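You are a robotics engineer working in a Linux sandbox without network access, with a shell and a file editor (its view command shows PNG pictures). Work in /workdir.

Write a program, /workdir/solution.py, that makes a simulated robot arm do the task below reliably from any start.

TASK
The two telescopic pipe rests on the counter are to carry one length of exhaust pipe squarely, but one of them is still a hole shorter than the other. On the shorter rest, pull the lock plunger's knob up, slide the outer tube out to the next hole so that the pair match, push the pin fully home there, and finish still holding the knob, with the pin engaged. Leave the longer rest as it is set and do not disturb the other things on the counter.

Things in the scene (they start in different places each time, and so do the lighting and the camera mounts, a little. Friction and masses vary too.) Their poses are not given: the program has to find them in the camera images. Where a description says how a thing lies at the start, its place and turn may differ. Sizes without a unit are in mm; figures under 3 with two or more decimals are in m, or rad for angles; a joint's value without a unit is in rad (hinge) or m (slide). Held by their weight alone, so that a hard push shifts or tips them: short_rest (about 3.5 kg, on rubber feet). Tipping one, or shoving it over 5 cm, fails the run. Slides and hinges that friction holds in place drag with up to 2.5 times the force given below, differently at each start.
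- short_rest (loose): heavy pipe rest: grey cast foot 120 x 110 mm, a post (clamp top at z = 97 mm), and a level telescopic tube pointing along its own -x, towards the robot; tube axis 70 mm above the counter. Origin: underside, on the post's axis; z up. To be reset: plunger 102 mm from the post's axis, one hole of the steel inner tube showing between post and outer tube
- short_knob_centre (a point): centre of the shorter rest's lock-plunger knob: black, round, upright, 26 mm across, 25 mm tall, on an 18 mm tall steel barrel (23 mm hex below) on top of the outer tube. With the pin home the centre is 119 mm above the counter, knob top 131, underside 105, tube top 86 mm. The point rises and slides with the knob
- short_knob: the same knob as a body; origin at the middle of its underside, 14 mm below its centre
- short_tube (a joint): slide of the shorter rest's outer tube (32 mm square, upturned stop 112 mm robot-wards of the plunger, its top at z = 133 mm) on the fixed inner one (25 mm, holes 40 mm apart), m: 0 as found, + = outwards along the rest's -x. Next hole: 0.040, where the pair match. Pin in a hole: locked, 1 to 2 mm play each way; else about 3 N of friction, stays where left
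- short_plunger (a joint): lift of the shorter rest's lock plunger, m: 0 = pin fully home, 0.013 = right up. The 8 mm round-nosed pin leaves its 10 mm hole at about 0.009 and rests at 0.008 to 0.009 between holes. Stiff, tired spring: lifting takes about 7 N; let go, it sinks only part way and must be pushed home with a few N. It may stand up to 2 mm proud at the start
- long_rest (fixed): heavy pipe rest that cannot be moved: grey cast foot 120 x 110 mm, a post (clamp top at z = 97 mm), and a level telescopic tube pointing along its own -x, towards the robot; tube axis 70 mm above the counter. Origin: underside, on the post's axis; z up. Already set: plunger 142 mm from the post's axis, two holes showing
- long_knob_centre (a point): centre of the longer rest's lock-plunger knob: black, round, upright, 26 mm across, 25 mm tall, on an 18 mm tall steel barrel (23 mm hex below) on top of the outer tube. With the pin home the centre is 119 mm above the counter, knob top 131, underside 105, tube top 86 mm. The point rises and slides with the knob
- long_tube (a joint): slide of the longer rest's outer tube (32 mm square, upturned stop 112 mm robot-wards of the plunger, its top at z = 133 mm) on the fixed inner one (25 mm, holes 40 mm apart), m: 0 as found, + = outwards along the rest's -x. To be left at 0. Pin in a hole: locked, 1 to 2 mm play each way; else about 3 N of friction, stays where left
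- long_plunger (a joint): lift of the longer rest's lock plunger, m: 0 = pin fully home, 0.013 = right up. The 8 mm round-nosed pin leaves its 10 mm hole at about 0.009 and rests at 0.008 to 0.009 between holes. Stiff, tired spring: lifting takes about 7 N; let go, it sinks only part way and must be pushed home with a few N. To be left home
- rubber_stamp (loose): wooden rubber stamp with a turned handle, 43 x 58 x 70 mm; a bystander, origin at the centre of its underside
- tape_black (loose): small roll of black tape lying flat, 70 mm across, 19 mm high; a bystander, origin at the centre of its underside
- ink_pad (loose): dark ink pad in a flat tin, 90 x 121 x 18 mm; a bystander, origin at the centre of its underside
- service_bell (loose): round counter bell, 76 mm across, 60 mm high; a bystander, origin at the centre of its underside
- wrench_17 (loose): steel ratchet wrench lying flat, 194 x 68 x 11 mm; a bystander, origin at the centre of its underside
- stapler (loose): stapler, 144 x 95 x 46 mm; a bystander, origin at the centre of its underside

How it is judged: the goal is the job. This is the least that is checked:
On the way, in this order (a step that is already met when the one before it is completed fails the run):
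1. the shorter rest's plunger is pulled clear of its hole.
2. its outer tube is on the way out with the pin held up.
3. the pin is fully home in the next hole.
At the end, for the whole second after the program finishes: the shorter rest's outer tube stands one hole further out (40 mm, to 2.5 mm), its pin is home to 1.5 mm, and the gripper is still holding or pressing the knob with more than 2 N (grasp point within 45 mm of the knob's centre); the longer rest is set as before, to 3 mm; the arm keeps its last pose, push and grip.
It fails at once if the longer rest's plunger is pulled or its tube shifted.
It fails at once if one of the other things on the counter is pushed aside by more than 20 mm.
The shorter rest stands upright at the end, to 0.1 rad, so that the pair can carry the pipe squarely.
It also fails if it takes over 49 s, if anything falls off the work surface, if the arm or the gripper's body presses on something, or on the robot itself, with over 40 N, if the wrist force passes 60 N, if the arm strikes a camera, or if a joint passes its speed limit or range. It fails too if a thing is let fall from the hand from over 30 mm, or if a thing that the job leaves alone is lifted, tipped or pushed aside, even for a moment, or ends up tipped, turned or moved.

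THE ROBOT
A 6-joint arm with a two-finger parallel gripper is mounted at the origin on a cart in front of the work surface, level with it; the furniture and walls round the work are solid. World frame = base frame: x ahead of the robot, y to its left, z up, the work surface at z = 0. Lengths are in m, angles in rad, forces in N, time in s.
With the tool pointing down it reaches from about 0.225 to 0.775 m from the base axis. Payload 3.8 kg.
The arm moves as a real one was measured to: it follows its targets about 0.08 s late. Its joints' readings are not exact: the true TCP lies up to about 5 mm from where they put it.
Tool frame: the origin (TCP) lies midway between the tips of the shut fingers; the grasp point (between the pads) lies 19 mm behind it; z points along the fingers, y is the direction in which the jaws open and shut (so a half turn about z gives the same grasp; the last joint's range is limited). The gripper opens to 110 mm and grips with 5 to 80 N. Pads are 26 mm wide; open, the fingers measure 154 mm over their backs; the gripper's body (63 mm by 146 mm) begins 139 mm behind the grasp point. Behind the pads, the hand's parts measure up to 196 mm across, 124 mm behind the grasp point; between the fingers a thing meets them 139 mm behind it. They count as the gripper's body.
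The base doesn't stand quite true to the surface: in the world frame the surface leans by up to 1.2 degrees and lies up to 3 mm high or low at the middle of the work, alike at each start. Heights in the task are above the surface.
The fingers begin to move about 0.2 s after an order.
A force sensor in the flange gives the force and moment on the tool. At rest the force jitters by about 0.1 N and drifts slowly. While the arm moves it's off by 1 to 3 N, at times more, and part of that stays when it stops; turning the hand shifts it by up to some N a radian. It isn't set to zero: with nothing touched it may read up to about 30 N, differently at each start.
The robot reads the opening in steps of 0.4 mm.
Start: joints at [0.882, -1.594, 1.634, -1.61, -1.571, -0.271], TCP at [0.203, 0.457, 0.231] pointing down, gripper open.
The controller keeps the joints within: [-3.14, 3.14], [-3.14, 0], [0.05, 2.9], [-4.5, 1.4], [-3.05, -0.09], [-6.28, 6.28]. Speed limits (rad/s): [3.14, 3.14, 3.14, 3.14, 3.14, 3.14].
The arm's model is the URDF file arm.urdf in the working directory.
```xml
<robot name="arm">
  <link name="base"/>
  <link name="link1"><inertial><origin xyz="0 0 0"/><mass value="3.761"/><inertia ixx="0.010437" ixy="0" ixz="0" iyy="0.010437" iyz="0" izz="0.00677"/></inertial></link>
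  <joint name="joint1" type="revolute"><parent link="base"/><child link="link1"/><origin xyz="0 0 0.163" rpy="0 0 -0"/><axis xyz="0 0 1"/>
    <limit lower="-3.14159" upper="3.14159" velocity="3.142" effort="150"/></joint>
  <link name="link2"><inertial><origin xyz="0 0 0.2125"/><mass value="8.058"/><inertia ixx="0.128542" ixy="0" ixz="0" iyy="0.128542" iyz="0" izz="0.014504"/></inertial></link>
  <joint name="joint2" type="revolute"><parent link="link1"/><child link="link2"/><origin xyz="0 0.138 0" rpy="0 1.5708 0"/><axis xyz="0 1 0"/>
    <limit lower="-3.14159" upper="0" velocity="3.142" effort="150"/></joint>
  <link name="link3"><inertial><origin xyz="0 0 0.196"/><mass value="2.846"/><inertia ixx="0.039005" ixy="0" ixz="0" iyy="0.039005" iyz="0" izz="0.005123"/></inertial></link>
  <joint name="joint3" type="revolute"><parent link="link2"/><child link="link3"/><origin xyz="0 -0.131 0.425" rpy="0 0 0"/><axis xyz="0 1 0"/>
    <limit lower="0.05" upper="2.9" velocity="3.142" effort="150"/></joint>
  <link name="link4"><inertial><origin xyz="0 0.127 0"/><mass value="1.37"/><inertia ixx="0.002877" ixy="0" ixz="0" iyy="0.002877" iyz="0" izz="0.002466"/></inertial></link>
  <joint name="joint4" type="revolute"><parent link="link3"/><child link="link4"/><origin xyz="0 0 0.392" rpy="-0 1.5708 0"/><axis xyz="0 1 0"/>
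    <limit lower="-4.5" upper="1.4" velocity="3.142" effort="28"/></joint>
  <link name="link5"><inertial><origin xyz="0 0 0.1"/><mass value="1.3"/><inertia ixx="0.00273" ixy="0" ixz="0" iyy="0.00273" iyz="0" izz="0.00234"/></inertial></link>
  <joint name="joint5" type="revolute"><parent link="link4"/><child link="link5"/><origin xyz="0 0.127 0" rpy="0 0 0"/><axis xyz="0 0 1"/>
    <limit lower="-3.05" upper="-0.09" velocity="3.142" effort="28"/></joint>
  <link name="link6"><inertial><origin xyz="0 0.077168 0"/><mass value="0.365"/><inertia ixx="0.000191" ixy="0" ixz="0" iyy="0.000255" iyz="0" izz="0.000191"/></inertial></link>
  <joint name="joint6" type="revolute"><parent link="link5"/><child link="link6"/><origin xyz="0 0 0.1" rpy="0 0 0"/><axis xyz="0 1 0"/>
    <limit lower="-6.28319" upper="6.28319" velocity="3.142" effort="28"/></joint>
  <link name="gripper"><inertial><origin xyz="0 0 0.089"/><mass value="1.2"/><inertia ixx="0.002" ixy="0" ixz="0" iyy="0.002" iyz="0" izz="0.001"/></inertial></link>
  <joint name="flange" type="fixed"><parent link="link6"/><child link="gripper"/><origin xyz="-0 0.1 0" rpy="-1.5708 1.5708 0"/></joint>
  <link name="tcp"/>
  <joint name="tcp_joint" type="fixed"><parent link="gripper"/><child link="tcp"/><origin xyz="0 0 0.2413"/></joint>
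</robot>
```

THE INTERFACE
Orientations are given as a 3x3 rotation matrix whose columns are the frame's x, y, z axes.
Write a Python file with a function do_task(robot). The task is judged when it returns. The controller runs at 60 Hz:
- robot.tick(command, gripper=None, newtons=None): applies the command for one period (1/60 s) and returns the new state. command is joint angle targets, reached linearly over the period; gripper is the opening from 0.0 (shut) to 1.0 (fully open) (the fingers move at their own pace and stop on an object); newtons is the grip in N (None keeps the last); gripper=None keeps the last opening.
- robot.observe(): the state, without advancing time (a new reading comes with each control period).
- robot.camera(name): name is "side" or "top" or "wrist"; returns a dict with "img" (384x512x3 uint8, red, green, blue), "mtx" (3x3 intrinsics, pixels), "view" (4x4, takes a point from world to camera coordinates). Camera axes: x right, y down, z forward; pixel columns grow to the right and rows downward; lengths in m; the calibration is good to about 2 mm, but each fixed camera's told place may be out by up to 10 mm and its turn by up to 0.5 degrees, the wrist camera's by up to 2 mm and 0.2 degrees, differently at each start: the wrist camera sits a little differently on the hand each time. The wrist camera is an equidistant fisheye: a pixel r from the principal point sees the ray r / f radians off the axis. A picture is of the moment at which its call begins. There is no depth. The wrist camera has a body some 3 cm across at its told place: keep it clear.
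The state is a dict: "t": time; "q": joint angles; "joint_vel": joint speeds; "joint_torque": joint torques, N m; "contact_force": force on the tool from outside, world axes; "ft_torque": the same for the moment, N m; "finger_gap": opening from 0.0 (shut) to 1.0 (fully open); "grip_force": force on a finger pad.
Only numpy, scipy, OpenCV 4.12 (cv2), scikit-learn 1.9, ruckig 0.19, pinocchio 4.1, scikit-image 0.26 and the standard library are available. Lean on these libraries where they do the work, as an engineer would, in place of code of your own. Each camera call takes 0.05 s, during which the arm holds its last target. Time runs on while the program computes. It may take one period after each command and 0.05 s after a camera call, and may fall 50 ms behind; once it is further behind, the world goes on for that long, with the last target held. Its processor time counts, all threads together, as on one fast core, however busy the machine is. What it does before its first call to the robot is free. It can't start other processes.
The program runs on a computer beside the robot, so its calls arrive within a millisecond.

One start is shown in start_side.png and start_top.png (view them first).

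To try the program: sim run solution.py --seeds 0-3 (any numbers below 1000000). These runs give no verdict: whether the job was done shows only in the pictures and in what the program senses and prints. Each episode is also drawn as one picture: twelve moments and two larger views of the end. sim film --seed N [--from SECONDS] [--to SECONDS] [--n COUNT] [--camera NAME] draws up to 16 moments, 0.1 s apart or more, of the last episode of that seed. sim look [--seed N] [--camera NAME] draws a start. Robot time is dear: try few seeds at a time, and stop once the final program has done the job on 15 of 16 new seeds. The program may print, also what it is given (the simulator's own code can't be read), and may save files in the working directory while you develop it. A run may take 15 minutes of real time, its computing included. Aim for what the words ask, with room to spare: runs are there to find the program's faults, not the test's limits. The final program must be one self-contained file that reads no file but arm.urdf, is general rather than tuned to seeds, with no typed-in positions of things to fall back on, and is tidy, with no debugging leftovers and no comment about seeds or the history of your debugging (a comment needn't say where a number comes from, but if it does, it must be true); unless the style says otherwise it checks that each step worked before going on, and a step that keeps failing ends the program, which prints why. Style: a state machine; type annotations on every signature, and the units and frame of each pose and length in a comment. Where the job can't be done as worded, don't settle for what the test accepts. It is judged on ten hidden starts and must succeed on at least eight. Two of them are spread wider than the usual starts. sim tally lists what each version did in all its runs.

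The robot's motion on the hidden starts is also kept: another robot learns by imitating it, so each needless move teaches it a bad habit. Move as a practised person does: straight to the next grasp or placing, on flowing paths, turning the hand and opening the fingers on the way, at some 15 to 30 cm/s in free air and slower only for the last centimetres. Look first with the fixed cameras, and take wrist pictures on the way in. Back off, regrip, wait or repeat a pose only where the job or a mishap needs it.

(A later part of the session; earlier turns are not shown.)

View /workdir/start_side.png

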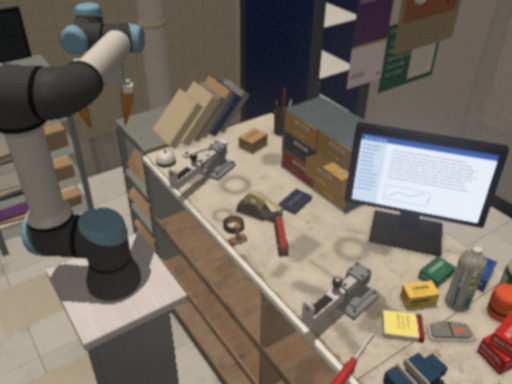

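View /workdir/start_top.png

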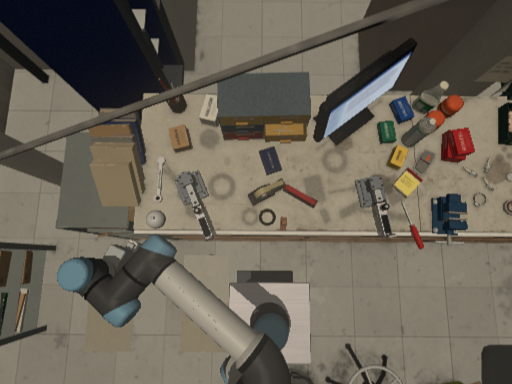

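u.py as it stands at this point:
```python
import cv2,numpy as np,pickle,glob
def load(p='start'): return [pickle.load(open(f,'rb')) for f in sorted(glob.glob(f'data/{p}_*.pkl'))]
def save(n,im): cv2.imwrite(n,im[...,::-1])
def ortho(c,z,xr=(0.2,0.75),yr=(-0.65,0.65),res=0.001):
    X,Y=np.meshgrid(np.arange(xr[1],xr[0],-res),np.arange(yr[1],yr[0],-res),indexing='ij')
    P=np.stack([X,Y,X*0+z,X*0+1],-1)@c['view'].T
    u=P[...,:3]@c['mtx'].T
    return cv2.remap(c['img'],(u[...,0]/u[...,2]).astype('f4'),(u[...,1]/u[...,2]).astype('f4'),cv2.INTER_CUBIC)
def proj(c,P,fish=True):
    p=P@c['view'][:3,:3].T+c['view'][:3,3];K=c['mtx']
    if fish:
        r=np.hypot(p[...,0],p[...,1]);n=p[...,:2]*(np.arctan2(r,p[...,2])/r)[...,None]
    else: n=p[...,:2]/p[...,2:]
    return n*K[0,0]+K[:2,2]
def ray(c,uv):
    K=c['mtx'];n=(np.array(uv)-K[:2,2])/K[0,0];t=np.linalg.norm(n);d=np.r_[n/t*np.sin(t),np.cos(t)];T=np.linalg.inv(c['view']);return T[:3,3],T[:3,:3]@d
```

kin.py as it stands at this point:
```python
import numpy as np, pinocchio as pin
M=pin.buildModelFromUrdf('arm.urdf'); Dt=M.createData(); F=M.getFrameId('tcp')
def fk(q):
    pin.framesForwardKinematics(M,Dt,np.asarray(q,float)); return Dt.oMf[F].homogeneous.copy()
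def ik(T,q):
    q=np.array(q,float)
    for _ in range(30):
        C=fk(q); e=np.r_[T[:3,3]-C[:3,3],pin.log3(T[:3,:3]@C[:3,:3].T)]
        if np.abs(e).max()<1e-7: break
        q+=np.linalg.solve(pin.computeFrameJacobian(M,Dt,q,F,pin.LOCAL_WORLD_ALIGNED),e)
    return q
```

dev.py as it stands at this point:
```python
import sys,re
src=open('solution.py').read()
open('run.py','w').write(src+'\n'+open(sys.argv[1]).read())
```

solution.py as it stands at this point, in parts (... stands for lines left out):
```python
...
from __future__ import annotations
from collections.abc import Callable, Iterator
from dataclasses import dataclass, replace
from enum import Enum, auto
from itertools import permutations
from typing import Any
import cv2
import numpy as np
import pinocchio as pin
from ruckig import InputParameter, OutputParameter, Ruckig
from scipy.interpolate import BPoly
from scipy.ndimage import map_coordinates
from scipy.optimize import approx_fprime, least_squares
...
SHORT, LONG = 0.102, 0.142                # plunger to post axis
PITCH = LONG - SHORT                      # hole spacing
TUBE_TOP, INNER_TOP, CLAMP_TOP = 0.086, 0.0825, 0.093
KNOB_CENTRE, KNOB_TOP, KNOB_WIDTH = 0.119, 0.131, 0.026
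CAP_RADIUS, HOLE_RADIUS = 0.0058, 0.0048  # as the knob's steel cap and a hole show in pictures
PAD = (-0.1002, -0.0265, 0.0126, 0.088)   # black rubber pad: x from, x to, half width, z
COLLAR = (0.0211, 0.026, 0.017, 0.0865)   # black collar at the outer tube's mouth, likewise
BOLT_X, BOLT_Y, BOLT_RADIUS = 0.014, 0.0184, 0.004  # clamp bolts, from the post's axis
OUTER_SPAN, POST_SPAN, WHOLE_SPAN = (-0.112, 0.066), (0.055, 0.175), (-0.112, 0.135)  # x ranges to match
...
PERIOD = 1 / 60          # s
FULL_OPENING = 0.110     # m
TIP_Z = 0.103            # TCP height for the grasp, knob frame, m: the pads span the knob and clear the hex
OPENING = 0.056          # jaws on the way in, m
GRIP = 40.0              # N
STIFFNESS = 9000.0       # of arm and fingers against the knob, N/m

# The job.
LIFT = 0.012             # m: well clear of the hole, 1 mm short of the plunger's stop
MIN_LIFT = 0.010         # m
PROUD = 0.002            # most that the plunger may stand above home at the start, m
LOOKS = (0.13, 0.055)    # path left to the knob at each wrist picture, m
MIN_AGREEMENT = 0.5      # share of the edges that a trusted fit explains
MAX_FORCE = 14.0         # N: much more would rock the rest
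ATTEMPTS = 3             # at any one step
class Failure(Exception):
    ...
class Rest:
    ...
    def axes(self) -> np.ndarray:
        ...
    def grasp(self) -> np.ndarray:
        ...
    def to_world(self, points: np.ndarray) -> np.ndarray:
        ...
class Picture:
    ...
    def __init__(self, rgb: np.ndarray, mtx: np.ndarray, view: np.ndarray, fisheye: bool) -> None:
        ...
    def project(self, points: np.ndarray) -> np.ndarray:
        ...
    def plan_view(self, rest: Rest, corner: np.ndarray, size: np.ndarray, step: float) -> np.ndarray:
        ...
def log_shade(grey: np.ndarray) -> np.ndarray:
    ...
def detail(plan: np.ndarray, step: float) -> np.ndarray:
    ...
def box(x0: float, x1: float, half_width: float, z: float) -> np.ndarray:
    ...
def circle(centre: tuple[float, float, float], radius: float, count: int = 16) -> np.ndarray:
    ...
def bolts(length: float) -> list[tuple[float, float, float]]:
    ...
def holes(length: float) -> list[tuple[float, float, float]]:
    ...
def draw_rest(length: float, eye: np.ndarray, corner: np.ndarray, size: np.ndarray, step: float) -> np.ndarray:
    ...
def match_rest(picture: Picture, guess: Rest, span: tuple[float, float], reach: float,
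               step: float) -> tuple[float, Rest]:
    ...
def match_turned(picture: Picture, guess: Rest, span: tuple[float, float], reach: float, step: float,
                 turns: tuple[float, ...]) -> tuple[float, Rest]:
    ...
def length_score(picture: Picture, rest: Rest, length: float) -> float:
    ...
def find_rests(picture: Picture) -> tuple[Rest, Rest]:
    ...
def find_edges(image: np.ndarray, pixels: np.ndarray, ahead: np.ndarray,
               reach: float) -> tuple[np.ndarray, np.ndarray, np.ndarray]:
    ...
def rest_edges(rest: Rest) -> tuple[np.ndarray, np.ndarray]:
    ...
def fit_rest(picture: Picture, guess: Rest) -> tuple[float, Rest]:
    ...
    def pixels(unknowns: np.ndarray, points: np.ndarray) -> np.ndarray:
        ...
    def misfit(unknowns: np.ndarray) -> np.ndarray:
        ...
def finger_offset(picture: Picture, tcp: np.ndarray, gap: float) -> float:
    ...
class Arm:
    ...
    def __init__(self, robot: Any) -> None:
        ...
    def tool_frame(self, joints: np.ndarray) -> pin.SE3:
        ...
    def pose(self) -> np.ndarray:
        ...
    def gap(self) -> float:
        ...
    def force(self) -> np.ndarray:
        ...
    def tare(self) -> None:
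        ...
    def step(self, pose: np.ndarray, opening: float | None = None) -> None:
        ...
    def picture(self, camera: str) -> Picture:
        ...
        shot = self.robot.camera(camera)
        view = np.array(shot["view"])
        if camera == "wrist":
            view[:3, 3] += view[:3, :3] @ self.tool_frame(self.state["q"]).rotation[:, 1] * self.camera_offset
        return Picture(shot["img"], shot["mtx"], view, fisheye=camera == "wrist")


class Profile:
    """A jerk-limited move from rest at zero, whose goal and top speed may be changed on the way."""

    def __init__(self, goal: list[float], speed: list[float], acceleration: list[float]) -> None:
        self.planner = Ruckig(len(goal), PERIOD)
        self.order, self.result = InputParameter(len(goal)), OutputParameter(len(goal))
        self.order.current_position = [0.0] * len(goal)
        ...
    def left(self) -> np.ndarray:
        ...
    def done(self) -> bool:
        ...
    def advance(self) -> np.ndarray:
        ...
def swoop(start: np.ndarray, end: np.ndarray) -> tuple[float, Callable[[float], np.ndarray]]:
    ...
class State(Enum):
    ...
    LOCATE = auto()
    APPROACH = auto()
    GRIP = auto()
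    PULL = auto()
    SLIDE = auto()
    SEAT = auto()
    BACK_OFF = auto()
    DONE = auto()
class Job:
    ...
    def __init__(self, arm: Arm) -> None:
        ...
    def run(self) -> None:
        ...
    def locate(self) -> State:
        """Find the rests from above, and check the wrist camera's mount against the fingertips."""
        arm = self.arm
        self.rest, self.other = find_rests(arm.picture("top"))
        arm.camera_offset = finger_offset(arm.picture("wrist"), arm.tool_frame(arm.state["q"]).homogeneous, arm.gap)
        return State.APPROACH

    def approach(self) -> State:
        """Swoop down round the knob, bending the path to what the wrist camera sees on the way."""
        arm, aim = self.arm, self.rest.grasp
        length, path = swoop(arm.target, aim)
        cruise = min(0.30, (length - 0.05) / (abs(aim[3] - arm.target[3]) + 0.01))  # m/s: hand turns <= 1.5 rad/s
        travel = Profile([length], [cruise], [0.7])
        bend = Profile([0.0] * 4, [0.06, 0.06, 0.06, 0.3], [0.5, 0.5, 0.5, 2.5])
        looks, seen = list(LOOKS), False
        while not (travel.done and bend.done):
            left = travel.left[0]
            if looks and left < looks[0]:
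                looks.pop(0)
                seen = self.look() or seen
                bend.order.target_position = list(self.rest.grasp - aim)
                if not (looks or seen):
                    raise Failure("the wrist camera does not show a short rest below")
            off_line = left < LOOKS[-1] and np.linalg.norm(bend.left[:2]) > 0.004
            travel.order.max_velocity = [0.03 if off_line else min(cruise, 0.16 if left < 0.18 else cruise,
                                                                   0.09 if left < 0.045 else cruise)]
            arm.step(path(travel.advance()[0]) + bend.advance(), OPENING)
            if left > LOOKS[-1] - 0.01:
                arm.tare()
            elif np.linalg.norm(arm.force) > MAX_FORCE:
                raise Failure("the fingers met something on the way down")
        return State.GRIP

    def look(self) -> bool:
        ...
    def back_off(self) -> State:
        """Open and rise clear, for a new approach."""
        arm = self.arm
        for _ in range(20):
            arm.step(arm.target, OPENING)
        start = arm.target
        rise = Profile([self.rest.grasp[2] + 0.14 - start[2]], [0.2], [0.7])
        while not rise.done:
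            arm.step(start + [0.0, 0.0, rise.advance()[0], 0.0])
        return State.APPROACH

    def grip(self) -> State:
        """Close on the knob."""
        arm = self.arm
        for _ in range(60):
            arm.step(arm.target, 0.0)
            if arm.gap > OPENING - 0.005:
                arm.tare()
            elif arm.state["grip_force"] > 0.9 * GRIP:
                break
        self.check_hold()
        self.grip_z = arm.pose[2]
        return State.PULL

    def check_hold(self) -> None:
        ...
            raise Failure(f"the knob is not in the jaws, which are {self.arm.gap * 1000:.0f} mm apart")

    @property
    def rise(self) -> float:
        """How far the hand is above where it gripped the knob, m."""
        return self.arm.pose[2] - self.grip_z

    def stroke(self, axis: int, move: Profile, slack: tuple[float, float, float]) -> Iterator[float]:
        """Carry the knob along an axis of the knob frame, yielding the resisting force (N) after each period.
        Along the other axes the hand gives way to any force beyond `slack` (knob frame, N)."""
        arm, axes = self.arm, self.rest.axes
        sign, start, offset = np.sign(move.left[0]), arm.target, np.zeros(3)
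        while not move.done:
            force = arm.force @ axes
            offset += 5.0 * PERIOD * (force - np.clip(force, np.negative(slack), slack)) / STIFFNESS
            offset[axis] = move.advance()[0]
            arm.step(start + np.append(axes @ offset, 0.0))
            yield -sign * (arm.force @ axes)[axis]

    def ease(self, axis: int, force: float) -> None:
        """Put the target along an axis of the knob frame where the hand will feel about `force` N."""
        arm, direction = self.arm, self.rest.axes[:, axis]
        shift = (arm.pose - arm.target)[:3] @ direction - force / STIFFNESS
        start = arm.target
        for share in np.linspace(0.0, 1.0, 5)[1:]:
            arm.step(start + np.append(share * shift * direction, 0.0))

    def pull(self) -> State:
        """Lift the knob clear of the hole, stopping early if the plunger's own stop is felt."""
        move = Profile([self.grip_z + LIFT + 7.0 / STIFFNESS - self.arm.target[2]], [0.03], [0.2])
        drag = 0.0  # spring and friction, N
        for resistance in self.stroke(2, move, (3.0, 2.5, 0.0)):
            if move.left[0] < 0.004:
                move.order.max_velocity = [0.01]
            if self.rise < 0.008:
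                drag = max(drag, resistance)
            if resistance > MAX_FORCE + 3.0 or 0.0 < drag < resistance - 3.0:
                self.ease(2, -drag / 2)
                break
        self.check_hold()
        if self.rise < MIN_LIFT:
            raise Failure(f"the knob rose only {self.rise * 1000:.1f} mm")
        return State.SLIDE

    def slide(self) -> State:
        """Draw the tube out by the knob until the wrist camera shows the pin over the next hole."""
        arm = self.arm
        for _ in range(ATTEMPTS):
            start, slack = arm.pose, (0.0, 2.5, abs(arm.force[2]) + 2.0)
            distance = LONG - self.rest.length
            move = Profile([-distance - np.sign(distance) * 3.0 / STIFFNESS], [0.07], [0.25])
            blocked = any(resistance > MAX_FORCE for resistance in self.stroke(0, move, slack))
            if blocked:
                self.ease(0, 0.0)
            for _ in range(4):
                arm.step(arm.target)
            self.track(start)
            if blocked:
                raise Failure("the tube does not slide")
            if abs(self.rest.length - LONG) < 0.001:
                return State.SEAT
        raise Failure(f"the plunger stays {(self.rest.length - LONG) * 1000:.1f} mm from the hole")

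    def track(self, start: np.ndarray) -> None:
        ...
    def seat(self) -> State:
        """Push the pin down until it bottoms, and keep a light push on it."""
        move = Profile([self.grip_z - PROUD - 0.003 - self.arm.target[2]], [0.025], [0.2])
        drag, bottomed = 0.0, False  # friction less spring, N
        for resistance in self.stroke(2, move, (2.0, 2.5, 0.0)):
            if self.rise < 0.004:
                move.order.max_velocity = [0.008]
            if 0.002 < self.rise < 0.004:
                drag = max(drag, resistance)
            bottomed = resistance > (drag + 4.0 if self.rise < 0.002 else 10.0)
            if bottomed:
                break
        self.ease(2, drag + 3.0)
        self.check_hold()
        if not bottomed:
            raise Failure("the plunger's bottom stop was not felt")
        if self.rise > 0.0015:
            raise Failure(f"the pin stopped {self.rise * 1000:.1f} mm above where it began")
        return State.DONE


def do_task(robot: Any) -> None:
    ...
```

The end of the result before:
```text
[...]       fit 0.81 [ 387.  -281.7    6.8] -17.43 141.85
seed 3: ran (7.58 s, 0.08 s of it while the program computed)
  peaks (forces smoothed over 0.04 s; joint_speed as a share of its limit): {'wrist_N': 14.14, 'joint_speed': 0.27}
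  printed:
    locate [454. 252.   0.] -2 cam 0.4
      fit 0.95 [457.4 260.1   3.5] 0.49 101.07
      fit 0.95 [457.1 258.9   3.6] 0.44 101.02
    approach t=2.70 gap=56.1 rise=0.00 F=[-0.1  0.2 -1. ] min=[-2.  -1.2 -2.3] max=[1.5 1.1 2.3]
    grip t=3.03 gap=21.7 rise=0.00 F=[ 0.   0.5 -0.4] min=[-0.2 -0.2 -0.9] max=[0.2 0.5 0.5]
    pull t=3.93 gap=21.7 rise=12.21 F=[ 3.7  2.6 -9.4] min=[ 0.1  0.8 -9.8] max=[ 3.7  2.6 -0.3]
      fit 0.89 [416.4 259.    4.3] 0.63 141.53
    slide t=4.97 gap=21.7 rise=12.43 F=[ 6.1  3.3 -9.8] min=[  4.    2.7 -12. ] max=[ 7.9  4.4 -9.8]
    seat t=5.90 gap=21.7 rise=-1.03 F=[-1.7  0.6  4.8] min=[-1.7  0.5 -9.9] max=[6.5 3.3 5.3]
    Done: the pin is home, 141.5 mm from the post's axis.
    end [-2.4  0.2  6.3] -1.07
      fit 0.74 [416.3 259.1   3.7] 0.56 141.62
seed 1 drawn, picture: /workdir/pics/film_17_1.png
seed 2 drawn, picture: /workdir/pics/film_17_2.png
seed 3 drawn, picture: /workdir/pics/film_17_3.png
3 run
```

```bash
cd /workdir; cat > plot.py <<'E'
from u import *; from kin import *; import sys
n=int(sys.argv[1]);rows=[]
for L in load('run')[-n:]:
    T=L['ticks'];t=np.array([k[1]['t'] for k in T]);P=np.array([fk(k[1]['q'])[:3,3] for k in T]);A=L['ev'][-1][2];F=np.array([k[2] for k in T])@A
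    v=np.r_[0,np.linalg.norm(np.diff(P,axis=0),axis=1)/np.diff(t)];im=np.full((360,1500,3),255,'u1')
    def pl(y,c): cv2.polylines(im,[np.c_[t*180,200-y].astype(np.int32)],False,c,1,cv2.LINE_AA)
    for g in range(-15,20,5): cv2.line(im,(0,200-g*10),(1500,200-g*10),(220,220,220))
    for e in L['ev']: x=int(t[min(e[1],len(t)-1)]*180);cv2.line(im,(x,0),(x,360),(180,180,180));cv2.putText(im,e[0],(x,15),0,.5,(0,0,0))
    pl(v*500,(0,0,0));pl(F[:,0]*10,(255,0,0));pl(F[:,1]*10,(0,160,0));pl(F[:,2]*10,(0,0,255));pl(np.minimum((P[:,2]-P[-1,2])*1e4,200),(200,0,200));rows.append(im)
save('m.png',np.vstack(rows))
E
python plot.py 3
```

View /workdir/m.png

View /workdir/pics/film_17_1.png

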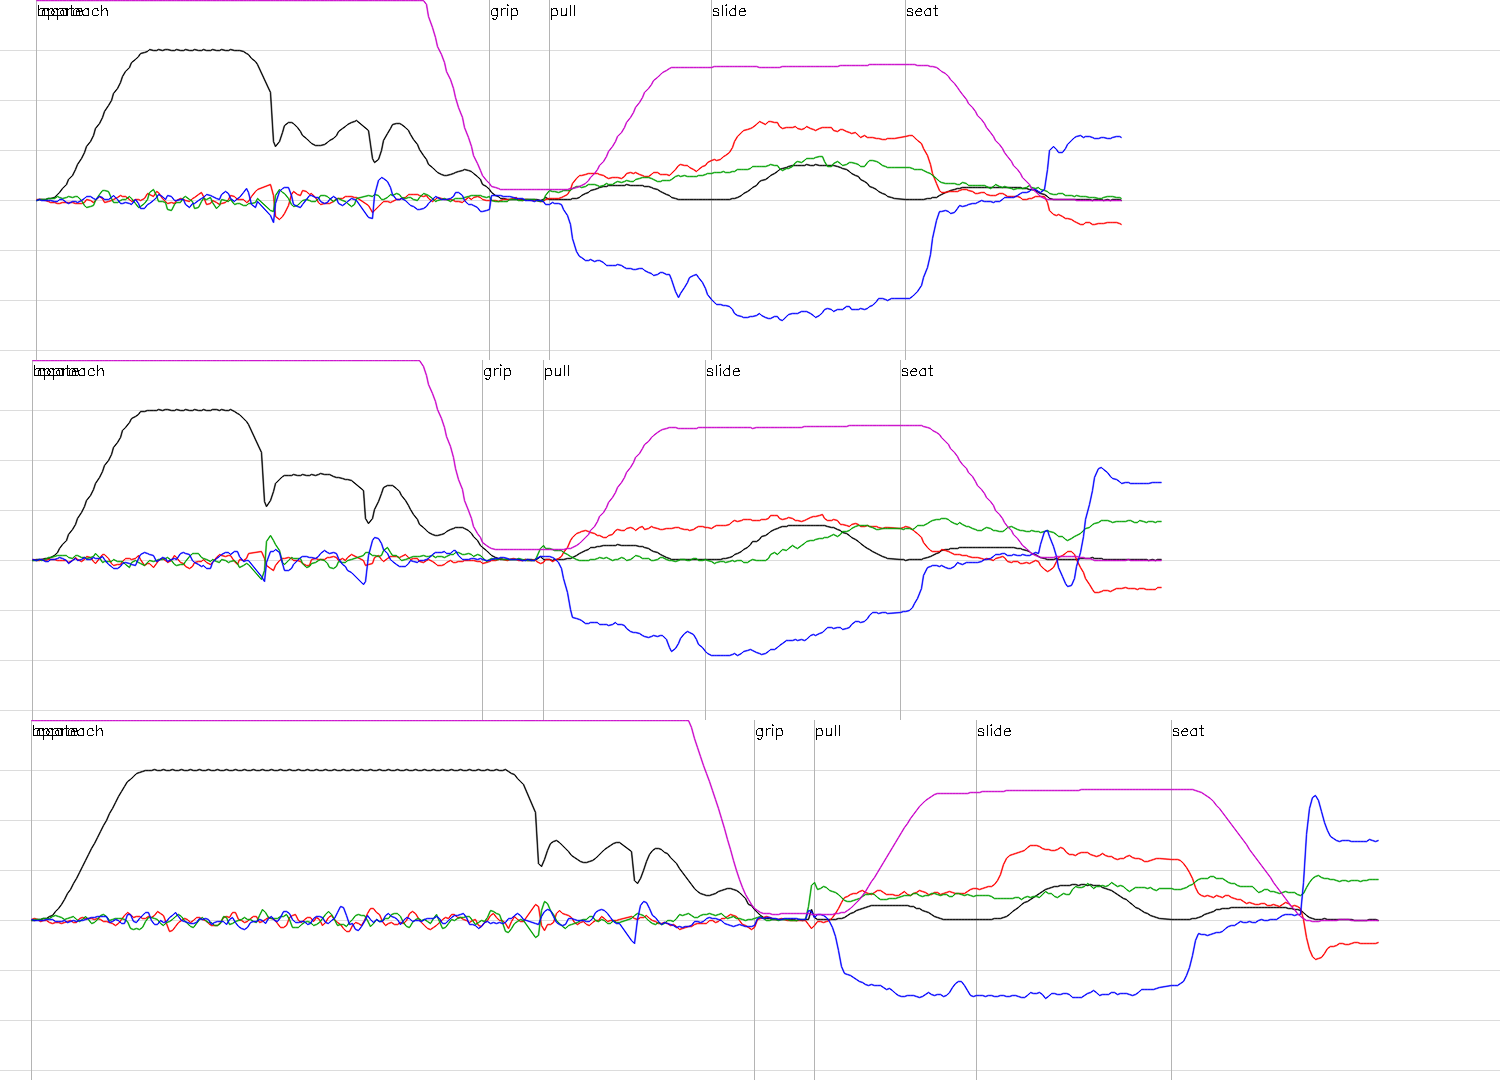

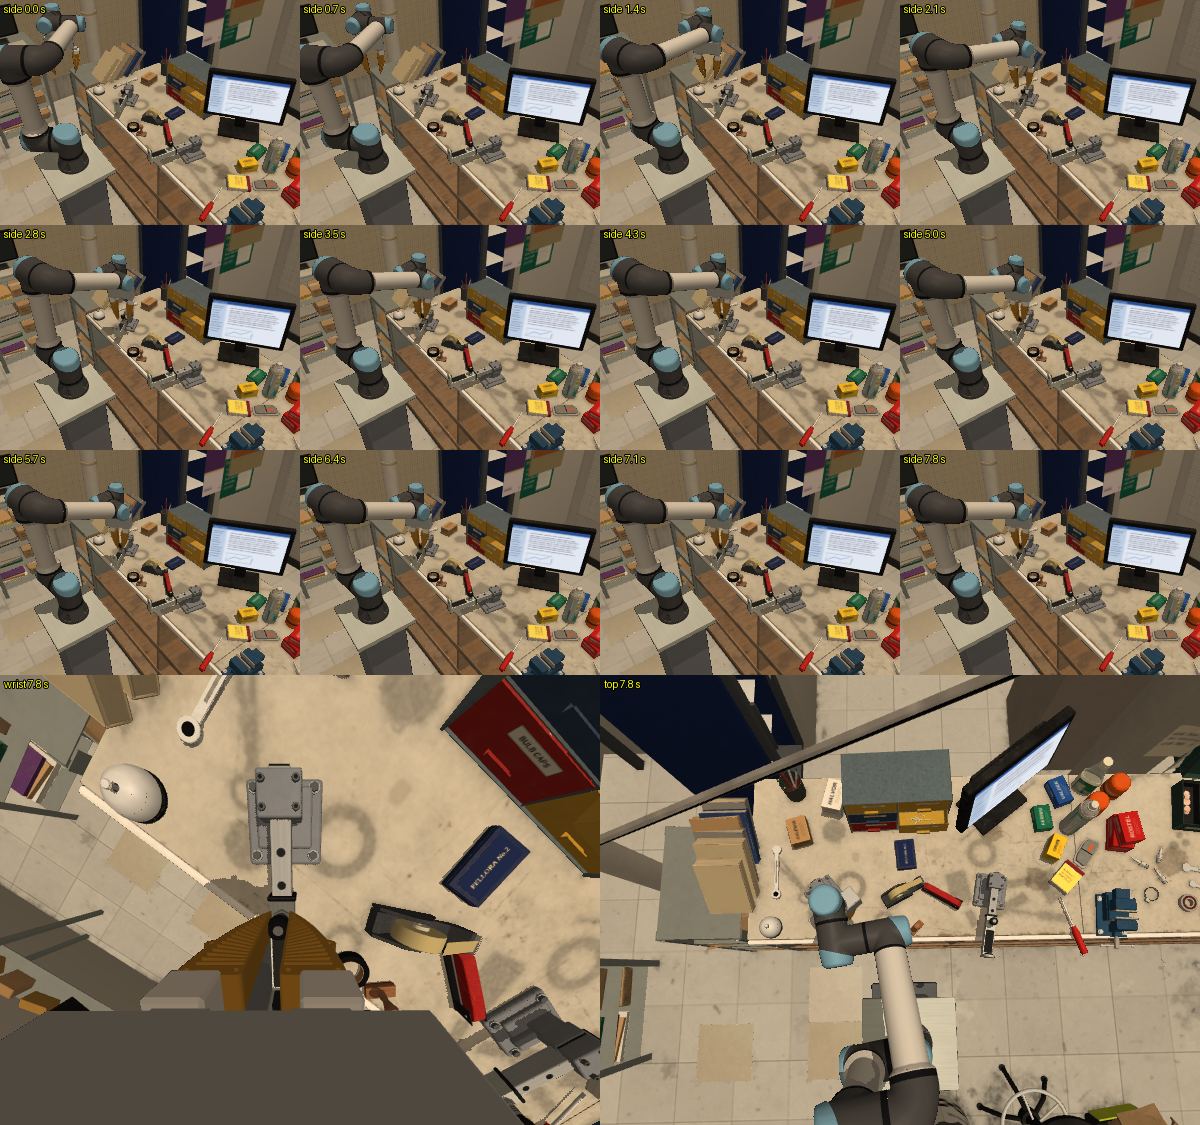

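```bash
cd /workdir; python - <<'E'
s=open('solution.py').read()
def rep(a,b):
    global s
    assert s.count(a)==1,a
    s=s.replace(a,b)
def cut(a,b,new):
    global s
    i=s.index(a);j=s.index(b,i);s=s[:i]+new+s[j:]
cut('class Profile:','def swoop','''def pace(distance: float, taper: dict[float, float], acceleration: float) -> Iterator[float]:
    """The way covered (m, signed as `distance`) at each period of a move from rest. It speeds up at
    `acceleration` (m/s^2) and slows by `taper`, which maps the way left (m) to the top speed there (m/s)."""
    left, speed = abs(distance), 0.0
    while left > 0.0:
        speed = min(speed + acceleration * PERIOD, np.interp(left, list(taper), list(taper.values())))
        left = max(left - speed * PERIOD, 0.0)
        yield distance - np.sign(distance) * left


class Correction:
    """An offset to a hand pose that glides, jerk-limited, to wherever it is aimed."""

    def __init__(self) -> None:
        self.planner, self.order, self.result = Ruckig(4, PERIOD), InputParameter(4), OutputParameter(4)
        self.order.current_position = self.order.target_position = [0.0] * 4
        self.order.max_velocity = [0.08, 0.08, 0.08, 0.4]
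        self.order.max_acceleration = [0.6, 0.6, 0.6, 3.0]
        self.order.max_jerk = [6.0, 6.0, 6.0, 30.0]

    def aim(self, offset: np.ndarray) -> None:
        """Head for a new offset: world axes, m and rad."""
        self.order.target_position = list(offset)

    @property
    def left(self) -> float:
        """How far the offset still has to move, m."""
        return float(np.linalg.norm(np.subtract(self.order.target_position, self.order.current_position)[:3]))

    def advance(self) -> np.ndarray:
        """The offset one period on."""
        self.planner.update(self.order, self.result)
        self.result.pass_to_input(self.order)
        return np.array(self.result.new_position)


''')
cut('''        cruise = min(0.30''','''        return State.GRIP''','''        cruise = min(0.30, (length - 0.05) / (abs(aim[3] - arm.target[3]) + 0.01))  # m/s: hand turns <= 1.5 rad/s
        taper = {0.0: 0.015, 0.008: 0.06, 0.05: min(0.14, cruise), 0.22: cruise}
        correction, looks, seen = Correction(), list(LOOKS), False
        for along in pace(length, taper, 0.7):
            left = length - along
            if looks and left < looks[0]:
                looks.pop(0)
                seen = self.look() or seen
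                if not (looks or seen):
                    raise Failure("the wrist camera does not show a short rest below")
                correction.aim(self.rest.grasp - aim)
            arm.step(path(along) + correction.advance(), OPENING if left > 0.003 else 0.0)  # the fingers start late
            while left < 0.045 and correction.left > 0.005:  # line up before the tips pass the knob's top
                arm.step(path(along) + correction.advance())
            if left > 0.045:
                arm.tare()
            elif np.linalg.norm(arm.force) > MAX_FORCE:
                raise Failure("the fingers met something on the way down")
''')
cut('''        rise = Profile(''','''        return State.APPROACH

    def grip''','''        for height in pace(self.rest.grasp[2] + 0.14 - start[2], {0.0: 0.02, 0.04: 0.2}, 0.7):
            arm.step(start + [0.0, 0.0, height, 0.0])
''')
rep('arm.gap > OPENING - 0.005','arm.gap > KNOB_WIDTH + 0.015')
rep('def stroke(self, axis: int, move: Profile, slack: tuple[float, float, float]) -> Iterator[float]:\n        """Carry the knob along an axis of the knob frame, yielding the resisting force (N) after each period.\n        Along the other axes the hand gives way to any force beyond `slack` (knob frame, N)."""',
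'''def stroke(self, axis: int, distance: float, taper: dict[float, float],
               slack: tuple[float, float, float]) -> Iterator[float]:
        """Carry the knob `distance` m along an axis of the knob frame (for `taper` see pace), yielding the resisting
        force (N) each period. Along the other axes the hand gives way to any force beyond `slack` (N)."""''')
rep('''        sign, start, offset = np.sign(move.left[0]), arm.target, np.zeros(3)
        while not move.done:''','''        start, offset = arm.target, np.zeros(3)
        for along in pace(distance, taper, 0.25):''')
rep('move.advance()[0]\n            arm.step(start + np.app','along\n            arm.step(start + np.app')
rep('yield -sign *','yield -np.sign(distance) *')
cut('''        move = Profile([self.grip_z + LIFT''','''            if self.rise < 0.008''','''        distance = self.grip_z + LIFT + SPRING / STIFFNESS - self.arm.target[2]
        drag = 0.0  # spring and friction, N
        for resistance in self.stroke(2, distance, {0.0: 0.005, 0.005: 0.03}, (3.0, 2.5, 0.0)):
''')
cut('''            distance = LONG - self.rest.length''','''            if blocked:
                self.ease''','''            distance = self.rest.length - LONG
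            blocked = any(resistance > MAX_FORCE for resistance in self.stroke(
                0, distance + np.sign(distance) * TUBE_DRAG / STIFFNESS, {0.0: 0.01, 0.01: 0.07}, slack))
''')
rep('(0.0, 2.5, abs(arm.force[2]) + 2.0)','(0.0, 2.5, SPRING + 2.0)')
cut('''        move = Profile([self.grip_z - PROUD''','''            if 0.002 < self.rise''','''        overrun = PROUD + 0.003  # m below the gripping height at which the search ends
        taper = {overrun: 0.006, overrun + 0.006: 0.025}
        drag, bottomed = 0.0, False  # friction less spring, N
        for resistance in self.stroke(2, self.grip_z - overrun - self.arm.target[2], taper, (2.0, 2.5, 0.0)):
''')
rep('LIFT = 0.012             # m: well clear of the hole, 1 mm short of the plunger\'s stop','LIFT = 0.0115            # m: well clear of the hole, a little short of the plunger\'s stop')
rep('LOOKS =','SPRING, TUBE_DRAG = 7.0, 3.0  # usual force to lift the plunger and to slide the tube, N\nLOOKS =')
open('solution.py','w').write(s)
E
python dev.py trace.py; sim run run.py --seeds 4-7; python plot.py 4
```

View /workdir/m.png

```text
seed 4: ran (8.97 s, 0.07 s of it while the program computed)
  peaks (forces smoothed over 0.04 s; joint_speed as a share of its limit): {'wrist_N': 8.62, 'joint_speed': 0.28}
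  printed:
    locate [ 523. -356.    0.] 4 cam 0.3
      fit 0.96 [ 536.5 -362.1    5.1] 4.26 101.84
      fit 0.96 [ 535.1 -362.6    5. ] 4.19 101.9
    approach t=4.38 gap=56.1 rise=0.00 F=[-0.6  0.4 -0.5] min=[-1.3 -1.7 -2.1] max=[1.  2.4 2.1]
    grip t=4.58 gap=21.7 rise=0.00 F=[-0.   0.   0.2] min=[-0.7 -0.  -0.3] max=[0.1 0.4 0.3]
    pull t=5.23 gap=21.7 rise=11.24 F=[ 2.6 -1.2 -7.4] min=[-0.1 -1.9 -7.4] max=[2.6 0.1 0.1]
      fit 0.89 [ 495.6 -365.     6.2] 4.2 141.38
    slide t=6.18 gap=21.7 rise=11.85 F=[ 3.9  2.3 -4.5] min=[ 2.5 -1.7 -7.4] max=[ 5.3  2.4 -4.5]
    seat t=7.28 gap=21.7 rise=-1.06 F=[-0.4  4.2  7.2] min=[-0.4  2.1 -4.4] max=[4.2 4.2 7.2]
    Done: the pin is home, 141.4 mm from the post's axis.
    end [0.1 3.9 5.8] -1.0
      fit 0.83 [ 495.5 -365.     6.7] 4.22 141.55
seed 5: ran (7.22 s, 0.07 s of it while the program computed)
  peaks (forces smoothed over 0.04 s; joint_speed as a share of its limit): {'wrist_N': 11.19, 'joint_speed': 0.21}
  printed:
    locate [448. 194.   0.] 4 cam -0.1
      fit 0.96 [454.  194.5   2.2] 6.24 102.17
      fit 0.95 [453.3 193.3   1.4] 6.16 102.23
    approach t=2.72 gap=56.1 rise=0.00 F=[-0.4  0.2 -0.2] min=[-1.5 -1.4 -1.4] max=[1.1 2.3 2.1]
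    grip t=2.90 gap=21.7 rise=0.00 F=[-0.   1.1  0.1] min=[-0.5 -0.1 -0.3] max=[0.1 1.1 0.4]
    pull t=3.55 gap=21.7 rise=11.49 F=[ 3.1  2.  -7.7] min=[ 0.2  1.4 -7.7] max=[3.2 2.2 0.1]
      fit 0.82 [414.1 189.5   2.7] 6.19 141.25
    slide t=4.50 gap=21.7 rise=12.32 F=[ 6.9  3.7 -5.4] min=[ 3.1  2.  -7.9] max=[ 8.3  4.2 -5.2]
    seat t=5.53 gap=21.7 rise=-0.55 F=[-1.7  1.6  8.5] min=[-1.7  1.6 -5.3] max=[7.1 3.6 8.5]
    Done: the pin is home, 141.2 mm from the post's axis.
    end [-0.4  1.6  5.6] -0.47
      fit 0.75 [414.2 189.7   3.1] 6.21 141.25
seed 6: ran (9.09 s, 0.06 s of it while the program computed)
  peaks (forces smoothed over 0.04 s; joint_speed as a share of its limit): {'wrist_N': 9.35, 'joint_speed': 0.27}
  printed:
    locate [ 538. -357.    0.] 18 cam -0.0
      fit 0.95 [ 535.9 -352.7    6.4] 18.5 101.16
      fit 0.86 [ 535.2 -352.6    8.3] 18.29 101.03
    approach t=4.41 gap=56.1 rise=0.00 F=[ 0.2  0.7 -0.5] min=[-1.  -1.9 -2.3] max=[1.1 1.9 1.6]
    grip t=4.59 gap=21.7 rise=0.00 F=[-0.3  1.5  1.2] min=[-0.3 -0.4 -0.4] max=[0.1 1.5 1.2]
    pull t=5.24 gap=21.7 rise=11.16 F=[ 1.5  0.1 -7.2] min=[-0.5 -0.5 -7.2] max=[1.9 2.  0.7]
      fit 0.79 [ 496.8 -364.9   10. ] 18.3 141.2
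    slide t=6.21 gap=21.7 rise=11.80 F=[ 4.5  3.2 -3.8] min=[ 1.7 -0.6 -8.1] max=[ 6.   3.9 -3.4]
    seat t=7.41 gap=21.7 rise=-1.66 F=[0.1 4.4 7.5] min=[ 0.1  2.6 -3.7] max=[5.  4.7 7.5]
    Done: the pin is home, 141.2 mm from the post's axis.
    end [0.4 4.2 6.4] -1.62
      fit 0.74 [ 496.8 -364.8   10. ] 18.36 141.35
seed 7: ran (7.44 s, 0.07 s of it while the program computed)
  peaks (forces smoothed over 0.04 s; joint_speed as a share of its limit): {'wrist_N': 11.03, 'joint_speed': 0.35}
  printed:
    locate [419. 382.   0.] -12 cam 1.0
      fit 0.93 [420.3 383.    1.6] -11.56 101.6
      fit 0.98 [420.  382.    1.7] -11.6 101.56
    approach t=2.62 gap=56.1 rise=0.00 F=[-0.4  0.1  0.6] min=[-1.8 -1.  -2.5] max=[1.  0.9 1.9]
    grip t=2.81 gap=21.7 rise=0.00 F=[ 0.4  1.2 -0.8] min=[-0.2 -0.  -0.8] max=[0.4 1.2 0.4]
    pull t=3.46 gap=21.7 rise=11.43 F=[ 2.   3.1 -7.4] min=[ 0.4  1.6 -7.4] max=[ 2.2  3.1 -0.8]
      fit 0.78 [381.4 390.4   3.3] -11.5 140.89
      fit 0.85 [379.9 390.8   3. ] -11.53 142.35
    slide t=4.66 gap=21.7 rise=12.22 F=[ 5.9  3.7 -5.8] min=[ 2.1  2.8 -8. ] max=[ 7.6  4.9 -5.7]
    seat t=5.76 gap=21.7 rise=-0.76 F=[-0.5 -1.   8.2] min=[-0.6 -1.  -5.8] max=[6.2 3.8 8.5]
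    Done: the pin is home, 142.3 mm from the post's axis.
    end [ 0.7 -0.1  4.6] -0.65
      fit 0.79 [380.  390.9   3.1] -11.52 142.53
seed 4 drawn, picture: /workdir/pics/film_21_4.png
seed 5 drawn, picture: /workdir/pics/film_21_5.png
seed 6 drawn, picture: /workdir/pics/film_21_6.png
seed 7 drawn, picture: /workdir/pics/film_21_7.png
4 run
```

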